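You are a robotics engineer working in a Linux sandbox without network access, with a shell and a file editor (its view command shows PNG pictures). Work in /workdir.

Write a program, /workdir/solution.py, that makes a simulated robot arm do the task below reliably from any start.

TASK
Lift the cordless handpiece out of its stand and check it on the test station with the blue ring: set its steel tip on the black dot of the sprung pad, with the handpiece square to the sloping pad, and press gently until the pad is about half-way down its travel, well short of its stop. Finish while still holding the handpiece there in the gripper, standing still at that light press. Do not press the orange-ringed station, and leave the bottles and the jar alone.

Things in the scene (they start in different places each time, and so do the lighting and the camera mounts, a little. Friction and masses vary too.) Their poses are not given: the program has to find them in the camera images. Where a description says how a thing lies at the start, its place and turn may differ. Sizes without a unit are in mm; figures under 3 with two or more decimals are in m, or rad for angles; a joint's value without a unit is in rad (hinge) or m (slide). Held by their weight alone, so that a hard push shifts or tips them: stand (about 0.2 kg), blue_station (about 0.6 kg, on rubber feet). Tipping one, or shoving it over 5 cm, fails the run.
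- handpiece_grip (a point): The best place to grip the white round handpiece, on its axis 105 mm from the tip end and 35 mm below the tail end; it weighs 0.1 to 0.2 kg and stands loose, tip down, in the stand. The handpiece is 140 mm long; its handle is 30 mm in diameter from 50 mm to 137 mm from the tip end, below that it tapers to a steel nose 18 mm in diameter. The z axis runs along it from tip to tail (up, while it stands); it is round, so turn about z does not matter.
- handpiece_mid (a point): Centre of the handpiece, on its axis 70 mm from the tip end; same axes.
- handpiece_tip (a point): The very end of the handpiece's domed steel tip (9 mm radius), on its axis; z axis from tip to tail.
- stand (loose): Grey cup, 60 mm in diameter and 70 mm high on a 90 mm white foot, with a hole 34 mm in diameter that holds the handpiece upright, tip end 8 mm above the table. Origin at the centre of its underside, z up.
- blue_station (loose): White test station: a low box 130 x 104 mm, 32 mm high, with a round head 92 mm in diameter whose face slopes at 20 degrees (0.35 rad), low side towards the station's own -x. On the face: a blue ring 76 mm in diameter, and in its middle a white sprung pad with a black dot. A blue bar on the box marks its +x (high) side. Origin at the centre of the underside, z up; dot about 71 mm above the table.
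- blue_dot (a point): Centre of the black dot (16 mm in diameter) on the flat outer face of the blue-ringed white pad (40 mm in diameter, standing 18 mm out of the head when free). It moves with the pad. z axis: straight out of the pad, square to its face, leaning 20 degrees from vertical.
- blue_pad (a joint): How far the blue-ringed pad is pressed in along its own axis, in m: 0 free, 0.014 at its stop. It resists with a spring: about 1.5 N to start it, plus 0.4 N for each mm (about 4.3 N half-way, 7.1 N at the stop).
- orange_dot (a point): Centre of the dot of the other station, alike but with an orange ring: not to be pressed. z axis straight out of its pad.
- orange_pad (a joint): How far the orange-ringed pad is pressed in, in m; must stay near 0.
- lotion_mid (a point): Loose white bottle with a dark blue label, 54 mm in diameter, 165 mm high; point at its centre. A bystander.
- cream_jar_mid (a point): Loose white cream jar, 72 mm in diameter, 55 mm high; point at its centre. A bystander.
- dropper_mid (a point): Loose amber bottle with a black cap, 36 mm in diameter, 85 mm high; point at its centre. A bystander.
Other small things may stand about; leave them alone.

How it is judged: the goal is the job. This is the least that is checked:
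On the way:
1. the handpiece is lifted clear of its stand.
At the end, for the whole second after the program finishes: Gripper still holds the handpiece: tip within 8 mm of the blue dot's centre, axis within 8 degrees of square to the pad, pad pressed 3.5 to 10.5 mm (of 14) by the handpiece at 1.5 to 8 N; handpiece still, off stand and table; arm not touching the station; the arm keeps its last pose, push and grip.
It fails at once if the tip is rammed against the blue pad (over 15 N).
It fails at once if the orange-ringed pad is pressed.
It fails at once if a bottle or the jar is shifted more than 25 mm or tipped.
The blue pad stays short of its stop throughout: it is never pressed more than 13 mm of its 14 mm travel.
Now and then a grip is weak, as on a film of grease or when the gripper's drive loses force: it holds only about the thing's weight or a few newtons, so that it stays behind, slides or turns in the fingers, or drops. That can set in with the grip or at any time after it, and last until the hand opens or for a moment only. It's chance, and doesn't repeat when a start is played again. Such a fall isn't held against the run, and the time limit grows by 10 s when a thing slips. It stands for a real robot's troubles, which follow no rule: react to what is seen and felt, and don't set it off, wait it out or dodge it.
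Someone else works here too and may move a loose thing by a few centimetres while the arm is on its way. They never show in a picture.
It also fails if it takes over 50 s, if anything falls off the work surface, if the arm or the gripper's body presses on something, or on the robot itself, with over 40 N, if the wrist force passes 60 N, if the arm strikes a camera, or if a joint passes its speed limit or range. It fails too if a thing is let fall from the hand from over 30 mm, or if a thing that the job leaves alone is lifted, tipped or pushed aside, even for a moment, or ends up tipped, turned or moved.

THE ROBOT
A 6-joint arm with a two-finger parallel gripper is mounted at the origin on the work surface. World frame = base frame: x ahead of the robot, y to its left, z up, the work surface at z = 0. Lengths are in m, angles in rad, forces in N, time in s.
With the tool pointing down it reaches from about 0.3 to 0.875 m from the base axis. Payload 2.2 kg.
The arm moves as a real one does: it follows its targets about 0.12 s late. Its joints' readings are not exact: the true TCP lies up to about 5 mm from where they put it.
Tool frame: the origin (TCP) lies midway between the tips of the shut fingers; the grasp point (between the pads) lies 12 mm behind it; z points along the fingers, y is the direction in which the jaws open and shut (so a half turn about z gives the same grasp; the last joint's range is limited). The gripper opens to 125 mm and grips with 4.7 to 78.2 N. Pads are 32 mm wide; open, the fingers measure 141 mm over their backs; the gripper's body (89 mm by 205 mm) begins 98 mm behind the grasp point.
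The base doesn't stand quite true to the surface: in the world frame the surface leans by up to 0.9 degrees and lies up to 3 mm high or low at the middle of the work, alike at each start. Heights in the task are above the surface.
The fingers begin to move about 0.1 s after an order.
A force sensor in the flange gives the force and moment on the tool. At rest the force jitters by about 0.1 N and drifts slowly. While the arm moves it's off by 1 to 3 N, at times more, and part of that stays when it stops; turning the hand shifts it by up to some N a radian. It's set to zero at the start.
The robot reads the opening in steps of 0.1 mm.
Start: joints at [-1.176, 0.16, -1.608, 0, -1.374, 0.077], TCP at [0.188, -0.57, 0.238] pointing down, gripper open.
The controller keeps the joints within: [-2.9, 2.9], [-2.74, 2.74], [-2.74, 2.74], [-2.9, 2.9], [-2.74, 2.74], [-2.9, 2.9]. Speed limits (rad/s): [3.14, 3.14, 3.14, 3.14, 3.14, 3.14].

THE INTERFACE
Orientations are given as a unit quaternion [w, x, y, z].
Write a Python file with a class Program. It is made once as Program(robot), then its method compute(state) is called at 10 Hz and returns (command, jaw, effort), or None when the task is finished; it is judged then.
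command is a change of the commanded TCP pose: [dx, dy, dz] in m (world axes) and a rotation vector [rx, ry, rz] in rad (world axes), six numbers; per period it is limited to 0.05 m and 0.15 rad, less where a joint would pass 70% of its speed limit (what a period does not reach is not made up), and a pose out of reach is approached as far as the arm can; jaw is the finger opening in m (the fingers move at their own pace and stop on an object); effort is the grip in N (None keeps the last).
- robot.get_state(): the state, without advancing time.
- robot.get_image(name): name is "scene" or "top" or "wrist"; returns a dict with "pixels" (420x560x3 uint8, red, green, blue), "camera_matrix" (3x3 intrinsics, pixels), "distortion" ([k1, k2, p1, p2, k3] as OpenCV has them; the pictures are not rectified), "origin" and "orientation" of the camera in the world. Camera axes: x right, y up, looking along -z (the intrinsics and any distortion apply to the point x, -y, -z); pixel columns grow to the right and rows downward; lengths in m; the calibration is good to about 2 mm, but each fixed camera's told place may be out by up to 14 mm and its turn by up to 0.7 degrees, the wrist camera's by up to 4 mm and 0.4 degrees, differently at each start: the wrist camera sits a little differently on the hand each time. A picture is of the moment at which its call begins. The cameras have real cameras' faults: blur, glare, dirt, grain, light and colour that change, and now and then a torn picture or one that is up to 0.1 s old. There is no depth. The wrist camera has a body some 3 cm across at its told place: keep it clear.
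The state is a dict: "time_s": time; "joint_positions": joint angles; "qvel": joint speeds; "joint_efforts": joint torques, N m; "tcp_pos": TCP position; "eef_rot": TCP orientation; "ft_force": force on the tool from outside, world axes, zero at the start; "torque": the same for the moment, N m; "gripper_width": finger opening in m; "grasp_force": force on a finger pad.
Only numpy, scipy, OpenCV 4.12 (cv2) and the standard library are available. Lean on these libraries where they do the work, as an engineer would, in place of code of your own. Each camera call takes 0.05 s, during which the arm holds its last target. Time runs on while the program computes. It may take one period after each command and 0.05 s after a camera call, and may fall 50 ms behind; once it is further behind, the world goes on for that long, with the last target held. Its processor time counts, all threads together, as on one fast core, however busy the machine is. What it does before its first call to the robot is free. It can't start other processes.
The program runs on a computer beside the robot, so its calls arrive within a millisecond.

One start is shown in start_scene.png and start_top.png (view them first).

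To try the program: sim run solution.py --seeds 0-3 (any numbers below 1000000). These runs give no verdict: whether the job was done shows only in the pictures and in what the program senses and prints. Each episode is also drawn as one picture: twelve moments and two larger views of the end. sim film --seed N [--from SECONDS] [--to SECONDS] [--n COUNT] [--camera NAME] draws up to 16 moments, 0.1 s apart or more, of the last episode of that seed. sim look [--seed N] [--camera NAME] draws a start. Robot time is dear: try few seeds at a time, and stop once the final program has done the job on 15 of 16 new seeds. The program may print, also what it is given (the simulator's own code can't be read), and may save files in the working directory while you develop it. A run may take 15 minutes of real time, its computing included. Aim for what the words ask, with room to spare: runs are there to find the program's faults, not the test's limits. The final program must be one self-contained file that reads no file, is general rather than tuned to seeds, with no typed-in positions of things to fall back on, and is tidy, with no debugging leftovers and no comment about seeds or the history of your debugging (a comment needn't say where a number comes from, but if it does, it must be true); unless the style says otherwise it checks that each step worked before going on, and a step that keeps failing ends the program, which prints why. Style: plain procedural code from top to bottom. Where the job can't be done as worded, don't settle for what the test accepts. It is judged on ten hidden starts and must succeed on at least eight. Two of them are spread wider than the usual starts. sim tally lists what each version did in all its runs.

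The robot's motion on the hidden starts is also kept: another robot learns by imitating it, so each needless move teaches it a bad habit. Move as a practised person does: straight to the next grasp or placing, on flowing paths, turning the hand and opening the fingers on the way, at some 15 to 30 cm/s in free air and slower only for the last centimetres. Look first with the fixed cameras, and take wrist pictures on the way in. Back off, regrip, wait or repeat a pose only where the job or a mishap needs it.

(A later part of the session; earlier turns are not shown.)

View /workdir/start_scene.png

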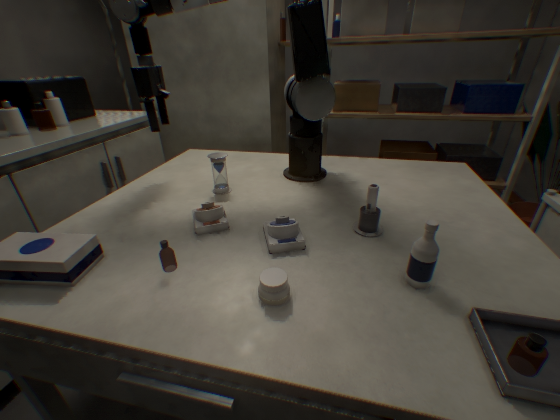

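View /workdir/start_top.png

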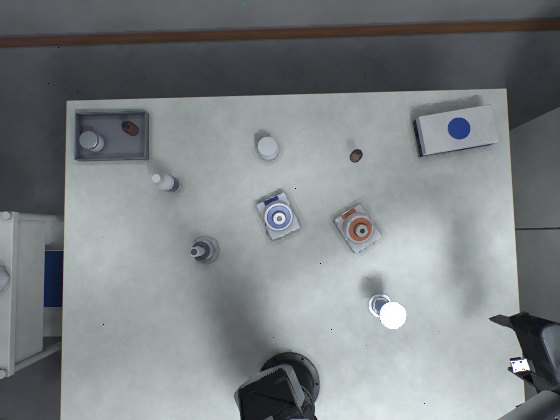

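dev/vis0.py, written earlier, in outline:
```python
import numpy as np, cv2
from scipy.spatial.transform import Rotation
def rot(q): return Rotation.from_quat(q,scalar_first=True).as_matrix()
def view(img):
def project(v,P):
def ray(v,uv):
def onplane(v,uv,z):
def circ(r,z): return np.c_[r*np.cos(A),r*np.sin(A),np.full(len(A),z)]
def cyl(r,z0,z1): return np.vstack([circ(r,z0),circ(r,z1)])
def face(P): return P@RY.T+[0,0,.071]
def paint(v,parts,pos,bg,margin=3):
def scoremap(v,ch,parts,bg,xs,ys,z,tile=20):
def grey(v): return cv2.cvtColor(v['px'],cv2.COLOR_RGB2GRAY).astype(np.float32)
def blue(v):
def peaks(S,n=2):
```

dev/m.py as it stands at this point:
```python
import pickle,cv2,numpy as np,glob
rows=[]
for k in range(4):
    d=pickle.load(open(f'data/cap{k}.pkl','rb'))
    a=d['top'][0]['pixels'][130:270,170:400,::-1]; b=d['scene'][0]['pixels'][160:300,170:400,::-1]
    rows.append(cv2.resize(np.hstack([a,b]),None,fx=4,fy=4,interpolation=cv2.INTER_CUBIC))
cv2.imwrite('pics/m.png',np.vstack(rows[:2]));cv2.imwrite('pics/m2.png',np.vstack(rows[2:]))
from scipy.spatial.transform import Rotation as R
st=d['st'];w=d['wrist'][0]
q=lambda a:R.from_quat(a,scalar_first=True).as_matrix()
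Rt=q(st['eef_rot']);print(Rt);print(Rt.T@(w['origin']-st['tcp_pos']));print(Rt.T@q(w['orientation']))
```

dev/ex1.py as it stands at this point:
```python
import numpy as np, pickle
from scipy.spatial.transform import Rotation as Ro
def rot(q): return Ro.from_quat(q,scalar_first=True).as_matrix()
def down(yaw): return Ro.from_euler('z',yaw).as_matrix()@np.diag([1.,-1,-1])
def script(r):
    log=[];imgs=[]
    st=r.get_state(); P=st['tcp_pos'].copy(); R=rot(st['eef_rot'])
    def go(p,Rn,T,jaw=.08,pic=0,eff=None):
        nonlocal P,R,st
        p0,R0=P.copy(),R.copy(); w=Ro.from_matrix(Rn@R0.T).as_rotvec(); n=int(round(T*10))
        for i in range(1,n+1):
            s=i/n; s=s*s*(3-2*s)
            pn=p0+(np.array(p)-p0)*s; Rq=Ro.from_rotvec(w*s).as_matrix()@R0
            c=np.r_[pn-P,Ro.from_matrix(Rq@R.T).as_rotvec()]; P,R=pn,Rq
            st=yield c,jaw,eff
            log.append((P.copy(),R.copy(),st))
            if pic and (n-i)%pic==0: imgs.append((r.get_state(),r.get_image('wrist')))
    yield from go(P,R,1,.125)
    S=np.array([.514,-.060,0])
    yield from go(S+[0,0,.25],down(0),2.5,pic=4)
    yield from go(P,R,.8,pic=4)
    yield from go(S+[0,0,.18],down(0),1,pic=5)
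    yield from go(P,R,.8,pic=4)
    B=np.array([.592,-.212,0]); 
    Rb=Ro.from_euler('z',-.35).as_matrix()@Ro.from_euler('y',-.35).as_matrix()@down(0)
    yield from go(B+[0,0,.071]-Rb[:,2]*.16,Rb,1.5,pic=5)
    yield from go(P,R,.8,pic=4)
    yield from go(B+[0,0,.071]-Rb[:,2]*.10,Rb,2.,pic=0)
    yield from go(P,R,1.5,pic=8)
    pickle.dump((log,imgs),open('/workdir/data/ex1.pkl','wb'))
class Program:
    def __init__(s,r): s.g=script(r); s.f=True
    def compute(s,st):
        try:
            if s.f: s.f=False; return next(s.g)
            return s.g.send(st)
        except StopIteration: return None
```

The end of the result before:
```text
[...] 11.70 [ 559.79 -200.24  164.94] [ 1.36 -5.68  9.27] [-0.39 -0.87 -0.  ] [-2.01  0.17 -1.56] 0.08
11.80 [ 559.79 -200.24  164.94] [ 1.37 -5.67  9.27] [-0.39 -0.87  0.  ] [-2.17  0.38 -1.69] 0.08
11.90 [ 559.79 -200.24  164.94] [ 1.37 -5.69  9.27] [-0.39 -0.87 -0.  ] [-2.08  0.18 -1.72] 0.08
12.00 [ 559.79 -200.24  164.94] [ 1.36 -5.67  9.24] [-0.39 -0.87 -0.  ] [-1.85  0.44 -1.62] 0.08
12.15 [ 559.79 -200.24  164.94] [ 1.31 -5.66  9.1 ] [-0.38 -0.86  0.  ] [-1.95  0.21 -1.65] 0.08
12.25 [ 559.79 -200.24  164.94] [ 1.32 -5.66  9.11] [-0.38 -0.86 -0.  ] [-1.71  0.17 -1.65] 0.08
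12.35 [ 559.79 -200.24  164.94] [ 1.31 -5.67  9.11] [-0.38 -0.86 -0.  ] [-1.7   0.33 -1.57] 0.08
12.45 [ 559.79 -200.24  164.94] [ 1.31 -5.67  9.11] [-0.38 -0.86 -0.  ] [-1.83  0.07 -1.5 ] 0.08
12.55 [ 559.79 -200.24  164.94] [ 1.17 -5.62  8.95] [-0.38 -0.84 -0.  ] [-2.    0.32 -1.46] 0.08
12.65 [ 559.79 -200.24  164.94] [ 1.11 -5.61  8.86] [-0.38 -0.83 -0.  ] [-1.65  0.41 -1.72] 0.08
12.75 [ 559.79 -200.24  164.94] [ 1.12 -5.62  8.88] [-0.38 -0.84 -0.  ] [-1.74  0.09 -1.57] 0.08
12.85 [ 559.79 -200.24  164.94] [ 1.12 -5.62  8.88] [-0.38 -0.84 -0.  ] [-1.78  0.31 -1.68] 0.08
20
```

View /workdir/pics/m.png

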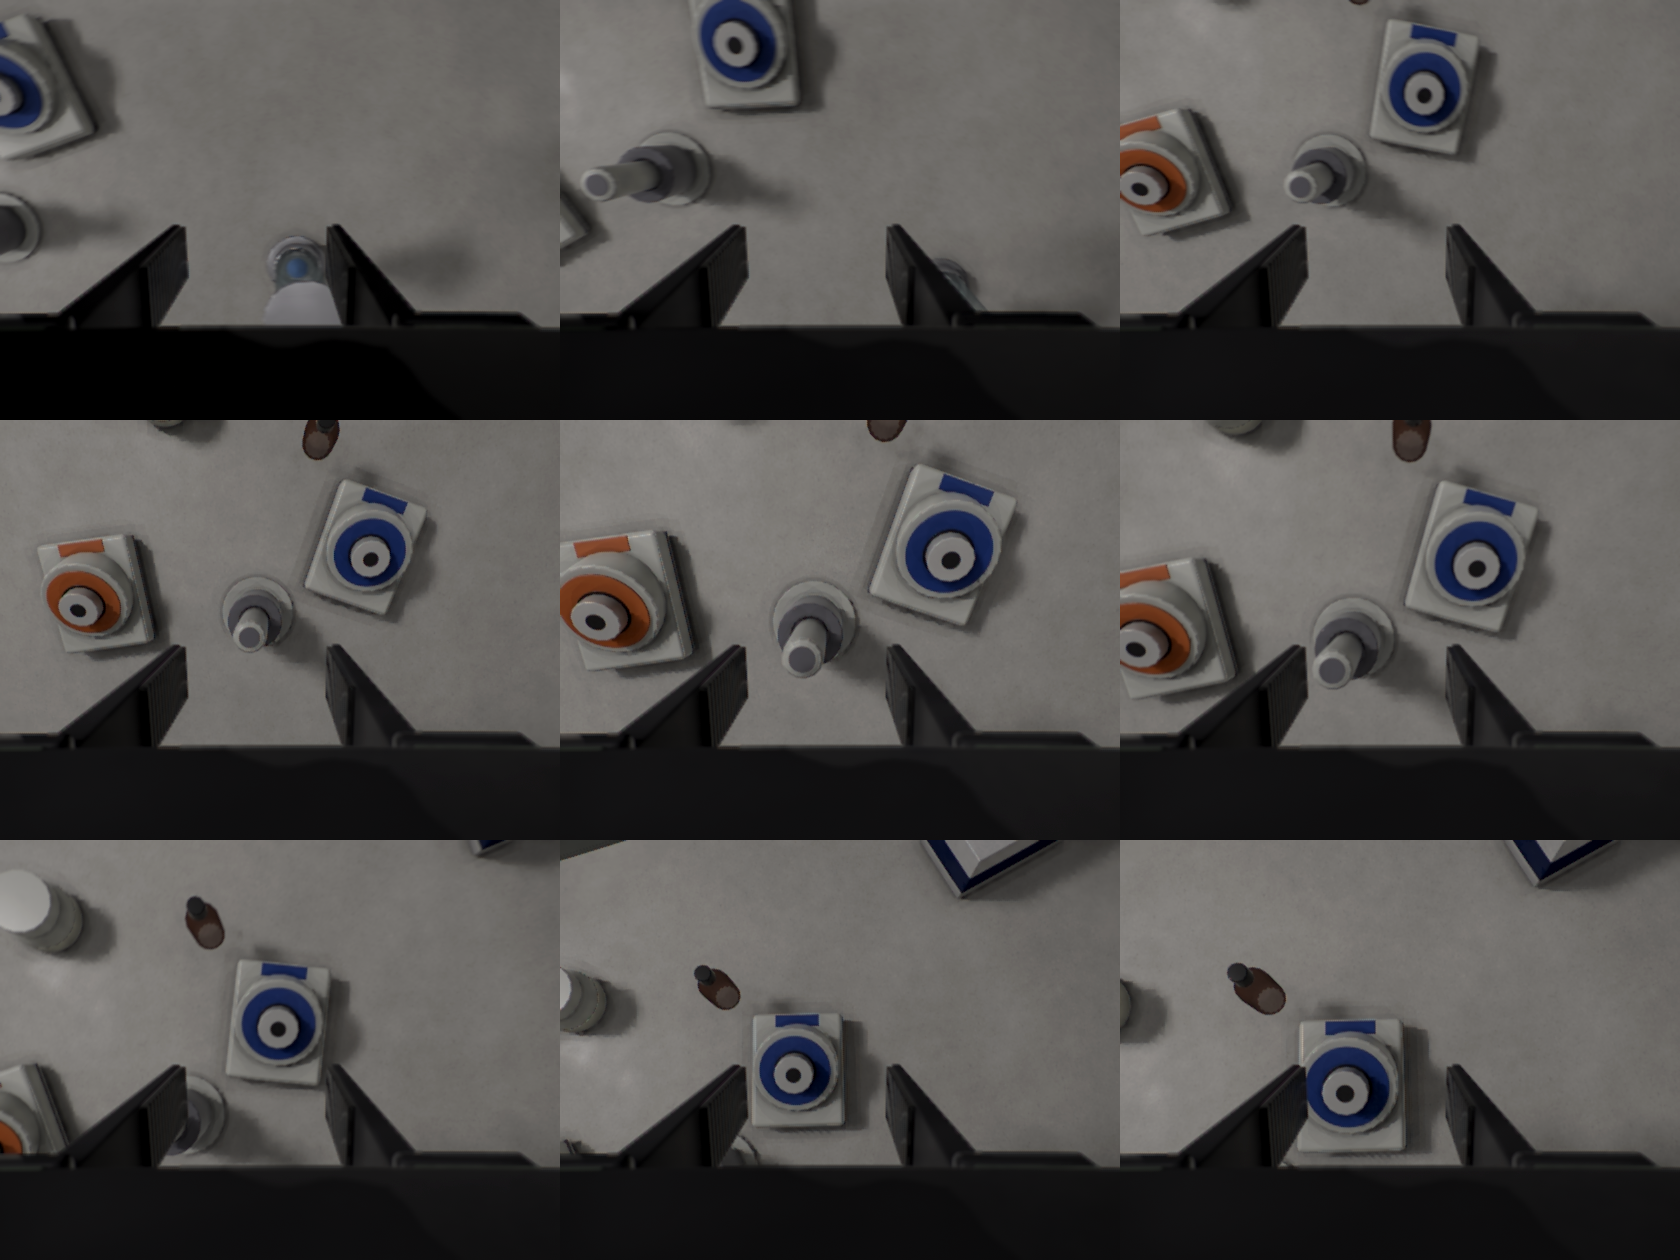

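```bash
cd /workdir; cat > dev/m.py <<'E'
import pickle,cv2,numpy as np,sys
sys.path.insert(0,'dev')
from vis0 import *
np.set_printoptions(precision=4,suppress=True,linewidth=200)
log,imgs=pickle.load(open('/workdir/data/ex1.pkl','rb'))
a=imgs[12][1]['pixels'][30:280,190:470,::-1]; b=imgs[19][1]['pixels'][160:330,160:310,::-1]
a=cv2.resize(a,None,fx=5,fy=5,interpolation=cv2.INTER_CUBIC); b=cv2.resize(b,(1103,1250),interpolation=cv2.INTER_CUBIC)
cv2.imwrite('pics/m.png',cv2.convertScaleAbs(np.hstack([a,b]),alpha=1.6))
print(onplane(view(imgs[12][1]),[[242,239]],.148),onplane(view(imgs[8][1]),[[249,217]],.148))
print(onplane(view(imgs[12][1]),[[390,140]],.071),onplane(view(imgs[19][1]),[[225,253]],.071))
for s,i in imgs:
    Rt=rot(s['eef_rot']);print(s['time_s'],Rt.T@(i['origin']-s['tcp_pos']))
E
python3 dev/m.py
```

View /workdir/pics/m.png

```text
[[ 0.5097 -0.0543  0.148 ]] [[ 0.5098 -0.0541  0.148 ]]
[[ 0.5761 -0.1761  0.071 ]] [[ 0.573  -0.1766  0.071 ]]
1.1 [ 0.0689  0.0129 -0.2059]
1.55 [ 0.0689  0.0129 -0.2059]
2.0 [ 0.0689  0.0129 -0.2059]
2.45 [ 0.0689  0.0129 -0.2059]
2.9 [ 0.0689  0.0129 -0.2059]
3.35 [ 0.0689  0.0129 -0.2059]
3.8 [ 0.0689  0.0129 -0.2059]
4.25 [ 0.0689  0.0129 -0.2059]
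4.7 [ 0.0689  0.0129 -0.2059]
5.25 [ 0.0689  0.0129 -0.2059]
5.8 [ 0.0689  0.0129 -0.2059]
6.25 [ 0.0689  0.0129 -0.2059]
6.7 [ 0.0689  0.0129 -0.2059]
7.25 [ 0.0689  0.0129 -0.2059]
7.8 [ 0.0689  0.0129 -0.2059]
8.35 [ 0.0689  0.0116 -0.2055]
8.8 [ 0.0689  0.0129 -0.2059]
9.25 [ 0.0689  0.0129 -0.2059]
12.0 [ 0.0689  0.0129 -0.2059]
12.85 [ 0.0689  0.0129 -0.2059]
```

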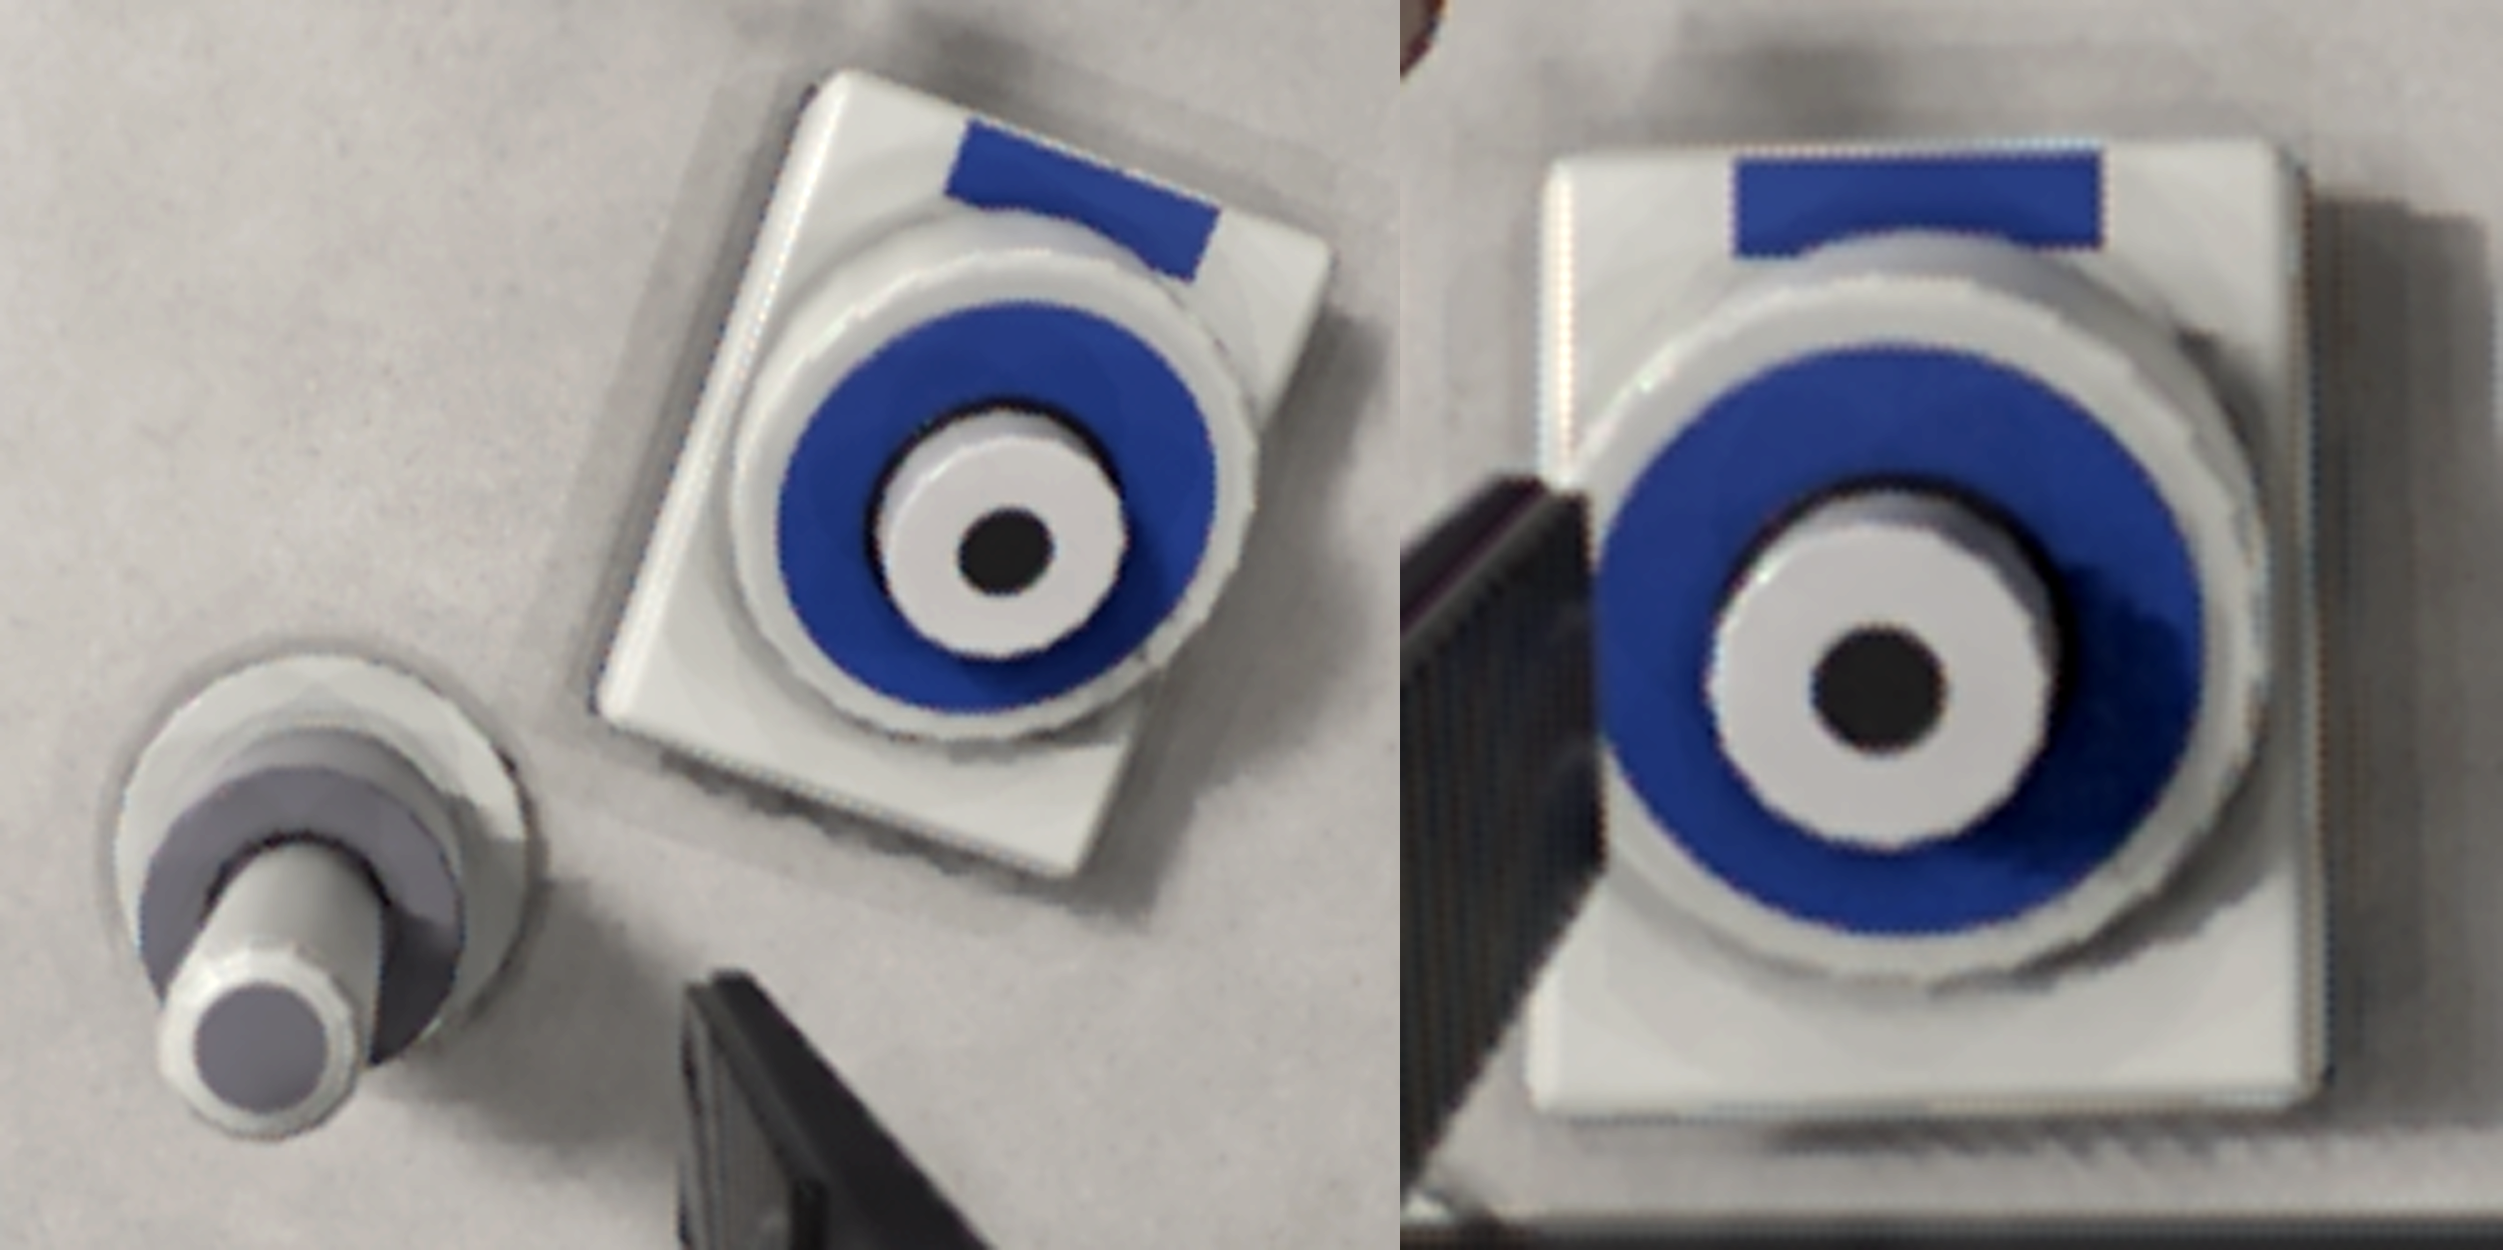

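```bash
cd /workdir; python3 - <<'E'
s=open('dev/ex1.py').read()
a=s.index("    yield from go(P,R,1,.125)"); b=s.index("    pickle.dump")
s=s[:a]+'''    P=np.array([.188,-.57,.238]); R=down(-1.176-.077)
    yield from go(P,R,1,.125)
    S=np.array([.5097,-.0543,0])
    yield from go(S+[0,0,.22],down(0),2.5,pic=0)
    yield from go(S+[0,0,.101],down(0),1.5,pic=4)
    yield from go(P,R,.4,pic=4)
    yield from go(P,R,1,jaw=0,eff=40,pic=10)
    yield from go(S+[0,0,.2],R,1,jaw=0,pic=5)
    yield from go(P,R,.6,jaw=0,pic=6)
    B=np.array([.574,-.176,0]); 
    Rb=Ro.from_euler('z',-.33).as_matrix()@Ro.from_euler('y',-.35).as_matrix()@down(0)
    yield from go(B+[0,0,.071]-Rb[:,2]*.15,Rb,1.2,jaw=0,pic=6)
    yield from go(B+[0,0,.071]-Rb[:,2]*.105,Rb,1,jaw=0,pic=5)
    yield from go(P,R,.8,jaw=0,pic=8)
    F0=st['ft_force']@Rb[:,2]
    for i in range(30):
        yield from go(P+Rb[:,2]*.001,Rb,.1,jaw=0)
        if F0-st['ft_force']@Rb[:,2]>4: break
    yield from go(P,R,2,jaw=0,pic=10)
    imgs.append((st,r.get_image('scene')))
'''+s[b:].replace('ex1','ex2')
open('dev/ex2.py','w').write(s)
E
sim run dev/ex2.py --seeds 3; python3 - <<'E'
import pickle,cv2,numpy as np
from scipy.spatial.transform import Rotation as Ro
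np.set_printoptions(precision=2,suppress=True,linewidth=200)
log,imgs=pickle.load(open('/workdir/data/ex2.pkl','rb'))
for P,R,st in log[:12]+log[45:]: print('%.2f'%st['time_s'],P*1e3,(st['tcp_pos']-P)*1e3,np.degrees(Ro.from_matrix(Ro.from_quat(st['eef_rot'],scalar_first=True).as_matrix()@R.T).as_rotvec()),st['ft_force']@R,st['torque']@R,round(st['gripper_width'],4),round(st['grasp_force'],1))
print(len(imgs))
ims=[i['pixels'][...,::-1] for s,i in imgs]
sel=[2,4,5,6,8,10,12,13,15]
cv2.imwrite('/workdir/pics/m.png',cv2.convertScaleAbs(np.vstack([np.hstack([cv2.resize(ims[k][130:340,110:390],None,fx=2.4,fy=2.4,interpolation=cv2.INTER_CUBIC) for k in sel[i*3:i*3+3]]) for i in range(3)]),alpha=1.5))
E
```

View /workdir/pics/m.png

```text
seed 3: ran (17.15 s)
  peaks (forces smoothed over 0.04 s; joint_speed as a share of its limit): {'wrist_N': 3.52, 'joint_speed': 0.25}; upsets: ['blue_station was moved 25 mm at 4.2 s']
seed 3 drawn, picture: /workdir/pics/film_38_3.png
1 run
0.10 [ 188. -570.  238.] [-1.95  5.97 -9.04] [ 0.96  0.25 -0.03] [-0.03  0.78  1.08] [-0.04 -0.03  0.01] 0.125 0.0
0.20 [ 188. -570.  238.] [-1.84  5.77 -8.71] [ 0.92  0.24 -0.02] [0.15 0.66 0.01] [-0.04 -0.    0.02] 0.125 0.0
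0.30 [ 188. -570.  238.] [-1.91  5.92 -8.96] [ 0.95  0.25 -0.03] [-0.69  0.66  1.09] [-0.   -0.04  0.02] 0.125 0.0
0.40 [ 188. -570.  238.] [-1.87  5.8  -8.79] [ 0.93  0.24 -0.02] [0.08 0.32 0.59] [-0.01 -0.01  0.  ] 0.125 0.0
0.50 [ 188. -570.  238.] [-1.89  5.88 -8.9 ] [ 0.94  0.25 -0.03] [0.43 0.57 0.76] [ 0.   -0.01 -0.  ] 0.125 0.0
0.60 [ 188. -570.  238.] [-1.86  5.84 -8.83] [ 0.93  0.24 -0.02] [-0.01  0.39  0.62] [-0.01 -0.02 -0.01] 0.125 0.0
0.70 [ 188. -570.  238.] [-1.88  5.85 -8.85] [ 0.93  0.24 -0.03] [0.5  0.33 0.68] [-0.03  0.01  0.  ] 0.125 0.0
0.80 [ 188. -570.  238.] [-1.86  5.85 -8.84] [ 0.93  0.24 -0.02] [0.43 0.19 1.31] [-0.01 -0.01  0.01] 0.125 0.0
0.90 [ 188. -570.  238.] [-1.87  5.85 -8.85] [ 0.93  0.24 -0.02] [0.23 0.17 1.21] [-0.02 -0.01 -0.01] 0.125 0.0
1.00 [ 188. -570.  238.] [-1.88  5.87 -8.86] [ 0.94  0.24 -0.03] [0.41 0.22 1.34] [-0.02 -0.01  0.01] 0.125 0.0
1.10 [ 189.5  -567.59  237.92] [-3.37  3.43 -8.72] [ 0.92  0.24 -0.36] [0.63 0.24 1.44] [-0.01  0.03 -0.  ] 0.125 0.0
1.20 [ 193.85 -560.63  237.67] [-6.61 -2.92 -6.26] [ 0.71  0.22 -1.02] [1.17 1.92 1.87] [-0.12  0.07  0.01] 0.108 0.0
4.70 [509.7  -54.3  121.87] [-0.73 -0.05 11.42] [-0.02  0.05  0.01] [-1.97 -0.42 -0.  ] [ 0.06 -0.06  0.01] 0.08 0.0
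4.85 [509.7  -54.3  113.38] [-1.43 -0.06  7.92] [-0.01  0.14  0.01] [-3.3  -0.79  1.69] [ 0.02 -0.13  0.01] 0.08 0.0
4.95 [509.7  -54.3  106.78] [ 0.54 -0.11  8.8 ] [-0.02 -0.11  0.01] [-2.94 -0.18  0.79] [ 0.03 -0.01  0.02] 0.08 0.0
5.05 [509.7  -54.3  102.52] [-0.61 -0.04  5.79] [-0.01  0.03  0.01] [-1.65  0.22  1.72] [ 0.05 -0.05  0.  ] 0.08 0.0
5.15 [509.7 -54.3 101. ] [-0.85 -0.06  2.65] [-0.02  0.06  0.01] [-1.99 -0.09  1.48] [ 0.06 -0.04 -0.  ] 0.08 0.0
5.30 [509.7 -54.3 101. ] [-0.44 -0.08  0.77] [-0.02  0.    0.01] [-2.27 -0.53  1.42] [ 0.06 -0.04 -0.01] 0.08 0.0
5.40 [509.7 -54.3 101. ] [-0.1  -0.08  0.89] [-0.02 -0.04  0.01] [-2.1  -0.25  0.87] [ 0.06 -0.02  0.01] 0.08 0.0
5.50 [509.7 -54.3 101. ] [-0.21  0.04  0.78] [-0.   -0.03  0.01] [-2.2  -0.15  1.25] [ 0.04 -0.03  0.01] 0.08 0.0
5.60 [509.7 -54.3 101. ] [-0.15  0.04  0.83] [-0.   -0.04  0.  ] [-1.91 -0.09  0.95] [ 0.04 -0.05  0.01] 0.08 0.0
5.75 [509.7 -54.3 101. ] [-0.47  0.05  0.58] [-0.   -0.01  0.  ] [-1.58 -0.3   0.71] [ 0.04 -0.05  0.  ] 0.08 0.0
5.85 [509.7 -54.3 101. ] [-0.46  0.05  0.58] [-0.   -0.01  0.  ] [-1.55 -0.27  0.92] [ 0.03 -0.03  0.01] 0.0629 0.0
5.95 [509.7 -54.3 101. ] [-0.5   0.06  0.55] [-0. -0.  0.] [-1.64 -0.13  0.78] [ 0.06 -0.05 -0.01] 0.0366 0.0
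6.05 [509.7 -54.3 101. ] [-0.48 -0.06  0.53] [-0.01 -0.   -0.  ] [-2.17 -0.13  0.07] [-0.04 -0.05 -0.  ] 0.0292 40.0
6.15 [509.7 -54.3 101. ] [-0.47 -0.03  0.52] [-0.01 -0.   -0.  ] [-2.1  -0.54  0.31] [-0.02 -0.03 -0.01] 0.0292 40.0
6.25 [509.7 -54.3 101. ] [-0.47 -0.01  0.52] [-0.01 -0.    0.  ] [-2.19 -0.19  0.08] [-0.05 -0.04  0.  ] 0.0292 40.0
6.35 [509.7 -54.3 101. ] [-0.47 -0.    0.52] [-0.01 -0.    0.  ] [-1.97 -0.62  0.35] [-0.06 -0.05 -0.  ] 0.0292 40.0
6.45 [509.7 -54.3 101. ] [-0.46 -0.    0.53] [-0.01 -0.    0.01] [-2.1  -0.38  0.01] [-0.07 -0.04 -0.01] 0.0292 40.0
6.55 [509.7 -54.3 101. ] [-0.48 -0.01  0.52] [-0.01 -0.    0.01] [-1.99 -0.38  0.27] [-0.05 -0.04 -0.  ] 0.0292 40.0
6.65 [509.7 -54.3 101. ] [-0.46 -0.01  0.54] [-0.01 -0.    0.  ] [-1.92 -0.43  0.  ] [-0.05 -0.03 -0.01] 0.0292 40.0
6.80 [509.7  -54.3  103.77] [-0.47 -0.01 -2.25] [-0.01 -0.    0.  ] [-2.04 -0.19 -0.05] [-0.06 -0.03 -0.  ] 0.0292 40.0
6.90 [509.7 -54.3 111.3] [-1.94  0.24 -9.19] [ 0.03  0.16 -0.01] [-1.29 -0.55  4.43] [ 0.12  0.16 -0.  ] 0.0292 40.0
7.00 [509.7  -54.3  122.38] [ -3.47   0.27 -13.85] [ 0.04  0.35 -0.02] [-2.13  0.29  3.7 ] [ 0.   -0.08 -0.01] 0.0292 40.0
7.10 [509.7  -54.3  135.85] [ -1.48   0.3  -14.97] [ 0.03  0.12 -0.01] [-1.09 -0.32  3.76] [0.04 0.   0.01] 0.0292 40.0
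7.20 [509.7 -54.3 150.5] [ -0.58   0.31 -15.49] [ 0.03  0.   -0.01] [-1.81  0.18  3.21] [ 0.05 -0.02  0.01] 0.0292 40.0
7.35 [509.7  -54.3  165.15] [  1.12   0.29 -12.09] [ 0.03 -0.23 -0.01] [-0.84 -0.27  2.91] [0.06 0.17 0.  ] 0.0292 40.0
7.45 [509.7  -54.3  178.62] [ -1.96   0.37 -15.46] [ 0.04  0.19 -0.01] [-3.39 -0.57  3.64] [ 0.05 -0.16  0.02] 0.0292 40.0
7.55 [509.7 -54.3 189.7] [ -0.14   0.23 -12.2 ] [ 0.03 -0.05 -0.01] [-1.48  0.65  3.35] [ 0.02 -0.01  0.01] 0.0292 40.0
7.65 [509.7  -54.3  197.23] [ 0.28  0.28 -8.06] [ 0.03 -0.12 -0.  ] [-2.16  0.29  1.86] [ 0.04 -0.03  0.  ] 0.0292 40.0
7.75 [509.7 -54.3 200. ] [ 0.12  0.16 -3.31] [ 0.01 -0.1   0.  ] [-2.59 -0.24  2.47] [ 0.04 -0.06  0.  ] 0.0292 40.0
7.90 [509.7 -54.3 200. ] [-0.43  0.17  0.05] [ 0.01 -0.01  0.  ] [-2.24  0.12  2.42] [ 0.04 -0.04 -0.01] 0.0292 40.0
8.00 [509.7 -54.3 200. ] [-1.    0.18 -0.18] [ 0.02  0.07 -0.  ] [-2.33 -0.22  3.12] [ 0.04 -0.08  0.  ] 0.0292 40.0
8.10 [509.7 -54.3 200. ] [-0.84  0.16 -0.01] [ 0.01  0.05 -0.  ] [-1.89  0.01  2.85] [ 0.05 -0.04 -0.01] 0.0292 40.0
8.20 [509.7 -54.3 200. ] [-0.97  0.17 -0.14] [ 0.02  0.07 -0.  ] [-2.22  0.12  3.32] [ 0.03 -0.06  0.  ] 0.0292 40.0
8.30 [509.7 -54.3 200. ] [-0.58  0.02  0.26] [-0.01  0.02  0.  ] [-2.14 -0.02  2.61] [ 0.01 -0.03 -0.01] 0.0292 40.0
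8.40 [509.7 -54.3 200. ] [-0.52  0.04  0.31] [-0.    0.02  0.  ] [-2.06  0.27  2.9 ] [ 0.04 -0.05  0.  ] 0.0292 40.0
8.55 [510.01 -56.37 200.23] [-0.84  2.09  0.34] [0.06 0.38 0.37] [-1.98  0.19  3.76] [ 0.04 -0.05  0.  ] 0.0292 40.0
8.65 [510.86 -62.08 200.88] [-0.07  6.47  1.2 ] [0.18 0.92 1.05] [-0.96 -1.56  2.04] [0.15 0.02 0.  ] 0.0292 40.0
8.75 [512.14 -70.71 201.86] [-0.84  9.62  0.42] [0.27 1.57 1.63] [-2.39 -1.26  3.22] [ 0.12 -0.08 -0.  ] 0.0292 40.0
8.85 [513.75 -81.53 203.09] [-1.91 11.88 -0.37] [0.35 2.12 2.06] [-2.66 -0.86  3.02] [ 0.1  -0.15  0.01] 0.0292 40.0
8.95 [515.58 -93.81 204.48] [-2.46 13.33 -0.48] [0.4  2.47 2.35] [-1.6  -0.44  2.53] [ 0.08 -0.23 -0.02] 0.0292 40.0
9.05 [ 517.52 -106.82  205.95] [-2.83 14.24 -0.4 ] [0.43 2.68 2.53] [-2.49 -1.53  3.22] [ 0.06 -0.31  0.02] 0.0292 40.0
9.20 [ 519.46 -119.82  207.43] [-2.75 12.35  0.11] [0.39 2.3  2.17] [-1.97 -1.39  2.05] [ 0.21 -0.34 -0.  ] 0.0292 40.0
9.30 [ 521.29 -132.1   208.82] [-2.7  13.64 -0.41] [0.43 2.55 2.39] [-2.6   0.73  1.21] [ 0.02 -0.49 -0.  ] 0.0292 40.0
9.40 [ 522.9  -142.92  210.05] [-3.01 12.57 -0.33] [0.39 2.4  2.21] [-2.75  0.62  1.54] [-0.   -0.59  0.02] 0.0292 40.0
9.50 [ 524.18 -151.55  211.02] [-2.98 10.34  0.01] [0.32 2.   1.83] [-1.12  1.44  1.17] [-0.01 -0.65  0.02] 0.0292 40.0
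9.60 [ 525.03 -157.27  211.67] [-2.77  7.27  0.34] [0.23 1.44 1.29] [-2.79  0.95  1.32] [-0.05 -0.7   0.03] 0.0292 40.0
9.70 [ 525.34 -159.33  211.91] [-1.95  3.4   0.63] [0.1  0.7  0.61] [-2.8   1.3   1.69] [-0.05 -0.74  0.01] 0.0292 40.0
9.85 [ 525.75 -159.47  210.72] [-1.24  0.56  1.71] [0.02 0.09 0.06] [-2.67  0.31  2.14] [ 0.01 -0.76  0.02] 0.0292 40.0
9.95 [ 526.86 -159.85  207.51] [-1.17  0.61  4.58] [-0.01 -0.07  0.03] [-2.32  0.14  0.96] [ 0.03 -0.76  0.01] 0.0292 40.0
10.05 [ 528.49 -160.41  202.78] [-1.44  0.78  6.42] [-0.02 -0.11  0.03] [-2.89 -0.28  2.03] [ 0.04 -0.75  0.02] 0.0292 40.0
10.15 [ 530.48 -161.09  197.03] [-2.37  0.98  6.82] [ 0.   -0.02  0.02] [-2.7   0.65  1.84] [-0.   -0.77  0.01] 0.0292 40.0
10.25 [ 532.64 -161.83  190.77] [-2.77  0.98  7.13] [0.01 0.01 0.01] [-2.3   1.08  2.26] [ 0.   -0.74  0.03] 0.0292 40.0
10.40 [ 534.8  -162.57  184.51] [-3.25  0.93  5.44] [ 0.03  0.13 -0.  ] [-4.09 -0.11  2.35] [ 0.01 -0.9   0.02] 0.0292 40.0
10.50 [ 536.79 -163.25  178.76] [-2.03  0.64  7.39] [-0.03 -0.08  0.01] [-2.5   0.66  0.33] [ 0.03 -0.68  0.02] 0.0292 40.0
10.60 [ 538.42 -163.81  174.03] [-2.44  0.71  5.81] [ 0.01  0.02 -0.  ] [-2.7   0.6   2.37] [ 0.03 -0.78  0.02] 0.0292 40.0
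10.70 [ 539.53 -164.19  170.82] [-2.2   0.55  3.9 ] [ 0.02  0.07 -0.01] [-2.23  0.49  2.75] [ 0.03 -0.76  0.04] 0.0292 40.0
10.80 [ 539.94 -164.33  169.63] [-1.4   0.27  1.9 ] [ 0.01  0.06 -0.01] [-2.64  0.22  2.04] [ 0.02 -0.74  0.02] 0.0292 40.0
10.95 [ 539.94 -164.33  169.63] [-0.61  0.05  0.57] [ 0.    0.02 -0.  ] [-2.87  0.05  1.93] [ 0.04 -0.75  0.02] 0.0292 40.0
11.05 [ 539.94 -164.33  169.63] [-0.32  0.    0.77] [-0.01 -0.03  0.  ] [-2.33  0.23  1.69] [ 0.02 -0.73  0.02] 0.0292 40.0
11.15 [ 539.94 -164.33  169.63] [-0.41  0.01  0.65] [-0.   -0.01  0.  ] [-2.3   0.4   2.01] [ 0.04 -0.77  0.02] 0.0292 40.0
11.25 [ 539.94 -164.33  169.63] [-0.32 -0.01  0.76] [-0.01 -0.03  0.  ] [-2.64  0.23  1.86] [ 0.04 -0.76  0.02] 0.0292 40.0
11.35 [ 539.94 -164.33  169.63] [-0.39  0.01  0.67] [-0.01 -0.01  0.  ] [-2.7   0.25  2.23] [ 0.02 -0.76  0.01] 0.0292 40.0
11.45 [ 539.94 -164.33  169.63] [-0.33  0.    0.74] [-0.01 -0.02  0.  ] [-2.77  0.16  2.07] [ 0.03 -0.76  0.02] 0.0292 40.0
11.55 [ 539.94 -164.33  169.63] [-0.38 -0.    0.69] [-0.01 -0.02  0.  ] [-2.77  0.51  2.37] [ 0.03 -0.75  0.02] 0.0292 40.0
11.65 [ 539.94 -164.33  169.63] [-0.33 -0.01  0.74] [-0.01 -0.02  0.  ] [-2.76  0.37  2.23] [ 0.02 -0.75  0.02] 0.0292 40.0
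11.80 [ 540.26 -164.44  168.69] [-0.84  0.16  1.29] [-0.    0.01  0.  ] [-3.19  0.43  2.16] [ 0.04 -0.79  0.02] 0.0292 40.0
11.90 [ 540.59 -164.56  167.76] [-0.79  0.22  1.5 ] [-0.   -0.01  0.01] [-2.46  0.22  2.3 ] [ 0.01 -0.75  0.01] 0.0292 40.0
12.00 [ 540.91 -164.67  166.82] [-0.89  0.31  1.37] [0.01 0.01 0.01] [-2.54 -0.24  2.34] [ 0.05 -0.77 -0.01] 0.0292 40.0
12.10 [ 541.24 -164.78  165.88] [-0.91  0.2   1.37] [ 0.01  0.01 -0.  ] [-2.62  0.55  1.86] [ 0.03 -0.74  0.  ] 0.0292 40.0
12.20 [ 541.56 -164.89  164.94] [-0.88  0.18  1.42] [ 0.01  0.01 -0.01] [-2.8   0.28  2.03] [ 0.02 -0.74 -0.  ] 0.0292 40.0
12.30 [ 541.88 -165.    164.  ] [-0.87  0.11  1.49] [-0.  0. -0.] [-2.63  0.39  1.8 ] [ 0.03 -0.75  0.03] 0.0292 40.0
12.40 [ 542.21 -165.11  163.06] [-0.86  0.13  1.49] [-0.  0. -0.] [-2.22  0.52  1.47] [ 0.02 -0.75  0.03] 0.0292 40.0
12.50 [ 542.53 -165.22  162.12] [-0.86  0.15  1.5 ] [ 0.  0. -0.] [-2.58  0.32  1.99] [ 0.02 -0.75  0.02] 0.0292 40.0
12.60 [ 542.86 -165.33  161.18] [-0.83  0.16  1.52] [-0.  0.  0.] [-2.53 -0.03  1.97] [ 0.05 -0.77  0.  ] 0.0292 40.0
12.70 [ 543.18 -165.44  160.24] [-0.84  0.15  1.53] [-0.  0. -0.] [-2.94  0.38  2.06] [ 0.03 -0.74 -0.  ] 0.0292 40.0
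12.80 [ 543.51 -165.56  159.3 ] [-0.83  0.15  1.53] [-0.  0. -0.] [-2.8   0.46  1.61] [ 0.02 -0.74  0.01] 0.0292 40.0
12.90 [ 543.83 -165.67  158.36] [-0.84  0.16  1.51] [-0.  0.  0.] [-2.83 -0.17  2.18] [ 0.03 -0.77  0.01] 0.0292 40.0
13.00 [ 544.16 -165.78  157.42] [-0.84  0.15  1.55] [-0.  0.  0.] [-3.01  0.17  1.23] [ 0.04 -0.77  0.02] 0.0292 40.0
13.10 [ 544.48 -165.89  156.48] [-0.79  0.13  1.76] [-0.01 -0.    0.  ] [-3.11  0.16  0.45] [ 0.04 -0.85  0.01] 0.0292 40.0
13.20 [ 544.8  -166.    155.54] [-0.73  0.12  1.82] [-0.01 -0.01  0.  ] [-3.    0.19 -0.16] [ 0.02 -0.88  0.01] 0.0292 40.0
13.30 [ 545.13 -166.11  154.6 ] [-0.75  0.12  1.73] [-0.01 -0.01  0.  ] [-3.26  0.55 -0.27] [ 0.04 -0.85  0.02] 0.0292 40.0
13.40 [ 545.45 -166.22  153.66] [-0.75  0.11  1.73] [-0.01 -0.01 -0.  ] [-2.9   0.34 -0.67] [ 0.04 -0.89 -0.  ] 0.0292 40.0
13.50 [ 545.78 -166.33  152.73] [-0.72  0.1   1.77] [-0.01 -0.01  0.  ] [-2.77 -0.24 -1.07] [ 0.05 -0.86  0.02] 0.0292 40.0
13.60 [ 546.1  -166.44  151.79] [-0.72  0.11  1.75] [-0.01 -0.01  0.  ] [-3.08  0.23 -0.66] [ 0.05 -0.9   0.02] 0.0292 40.0
13.70 [ 546.43 -166.56  150.85] [-0.7   0.11  1.76] [-0.01 -0.01  0.  ] [-2.79  0.04 -2.12] [ 0.04 -0.91  0.01] 0.0292 40.0
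13.80 [ 546.43 -166.56  150.85] [-0.44  0.01  0.89] [-0.01 -0.01 -0.  ] [-3.15  0.51 -2.94] [ 0.05 -0.85  0.02] 0.0292 40.0
13.90 [ 546.43 -166.56  150.85] [-0.36 -0.02  0.7 ] [-0.01 -0.01 -0.  ] [-3.02  0.23 -2.75] [ 0.04 -0.87  0.01] 0.0292 40.0
14.00 [ 546.43 -166.56  150.85] [-0.38 -0.01  0.66] [-0.01 -0.01  0.  ] [-3.05  0.24 -2.91] [ 0.04 -0.86  0.02] 0.0292 40.0
14.10 [ 546.43 -166.56  150.85] [-0.37 -0.    0.64] [-0.01 -0.02  0.  ] [-3.05  0.14 -2.88] [ 0.06 -0.87  0.03] 0.0292 40.0
14.20 [ 546.43 -166.56  150.85] [-0.4  -0.    0.61] [-0.01 -0.01  0.  ] [-3.1  -0.   -2.49] [ 0.04 -0.87  0.02] 0.0292 40.0
14.30 [ 546.43 -166.56  150.85] [-0.4   0.01  0.6 ] [-0.01 -0.01  0.  ] [-2.84  0.17 -2.77] [ 0.03 -0.87  0.01] 0.0292 40.0
14.40 [ 546.43 -166.56  150.85] [-0.41 -0.01  0.59] [-0.01 -0.01  0.  ] [-2.87  0.23 -2.57] [ 0.05 -0.85  0.03] 0.0292 40.0
14.50 [ 546.43 -166.56  150.85] [-0.4   0.    0.59] [-0.01 -0.01  0.  ] [-2.88  0.06 -2.63] [ 0.05 -0.84  0.03] 0.0292 40.0
14.60 [ 546.43 -166.56  150.85] [-0.41  0.01  0.58] [-0.01 -0.01  0.  ] [-3.12  0.15 -2.71] [ 0.06 -0.84  0.02] 0.0292 40.0
14.70 [ 546.43 -166.56  150.85] [-0.42 -0.    0.57] [-0.01 -0.01  0.  ] [-2.99  0.05 -2.84] [ 0.05 -0.84  0.02] 0.0292 40.0
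14.85 [ 546.43 -166.56  150.85] [-0.41 -0.01  0.51] [-0.01 -0.01  0.  ] [-2.94  0.25 -2.88] [ 0.05 -0.8   0.01] 0.0292 40.0
14.95 [ 546.43 -166.56  150.85] [-0.41 -0.    0.5 ] [-0.01 -0.01  0.  ] [-2.79  0.05 -2.75] [ 0.06 -0.8   0.02] 0.0292 40.0
15.05 [ 546.43 -166.56  150.85] [-0.41 -0.    0.49] [-0.01 -0.01  0.  ] [-2.86  0.5  -2.68] [ 0.04 -0.8   0.02] 0.0292 40.0
15.15 [ 546.43 -166.56  150.85] [-0.42 -0.    0.48] [-0.01 -0.01  0.  ] [-2.77  0.11 -2.74] [ 0.05 -0.8   0.02] 0.0292 40.0
15.25 [ 546.43 -166.56  150.85] [-0.41 -0.    0.49] [-0.01 -0.01  0.  ] [-2.86  0.08 -2.79] [ 0.05 -0.81  0.03] 0.0292 40.0
15.35 [ 546.43 -166.56  150.85] [-0.41  0.01  0.49] [-0.01 -0.01  0.  ] [-2.86  0.27 -2.64] [ 0.05 -0.81  0.03] 0.0292 40.0
15.45 [ 546.43 -166.56  150.85] [-0.41  0.    0.49] [-0.01 -0.01  0.  ] [-2.92  0.23 -2.78] [ 0.04 -0.8   0.03] 0.0292 40.0
15.55 [ 546.43 -166.56  150.85] [-0.42 -0.    0.48] [-0.01 -0.    0.  ] [-2.83  0.19 -2.58] [ 0.05 -0.79  0.02] 0.0292 40.0
15.65 [ 546.43 -166.56  150.85] [-0.41 -0.01  0.5 ] [-0.01 -0.01  0.  ] [-2.66  0.12 -2.65] [ 0.04 -0.79  0.01] 0.0292 40.0
15.75 [ 546.43 -166.56  150.85] [-0.41 -0.    0.49] [-0.01 -0.01  0.  ] [-2.68  0.22 -2.67] [ 0.04 -0.82  0.01] 0.0292 40.0
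17
```

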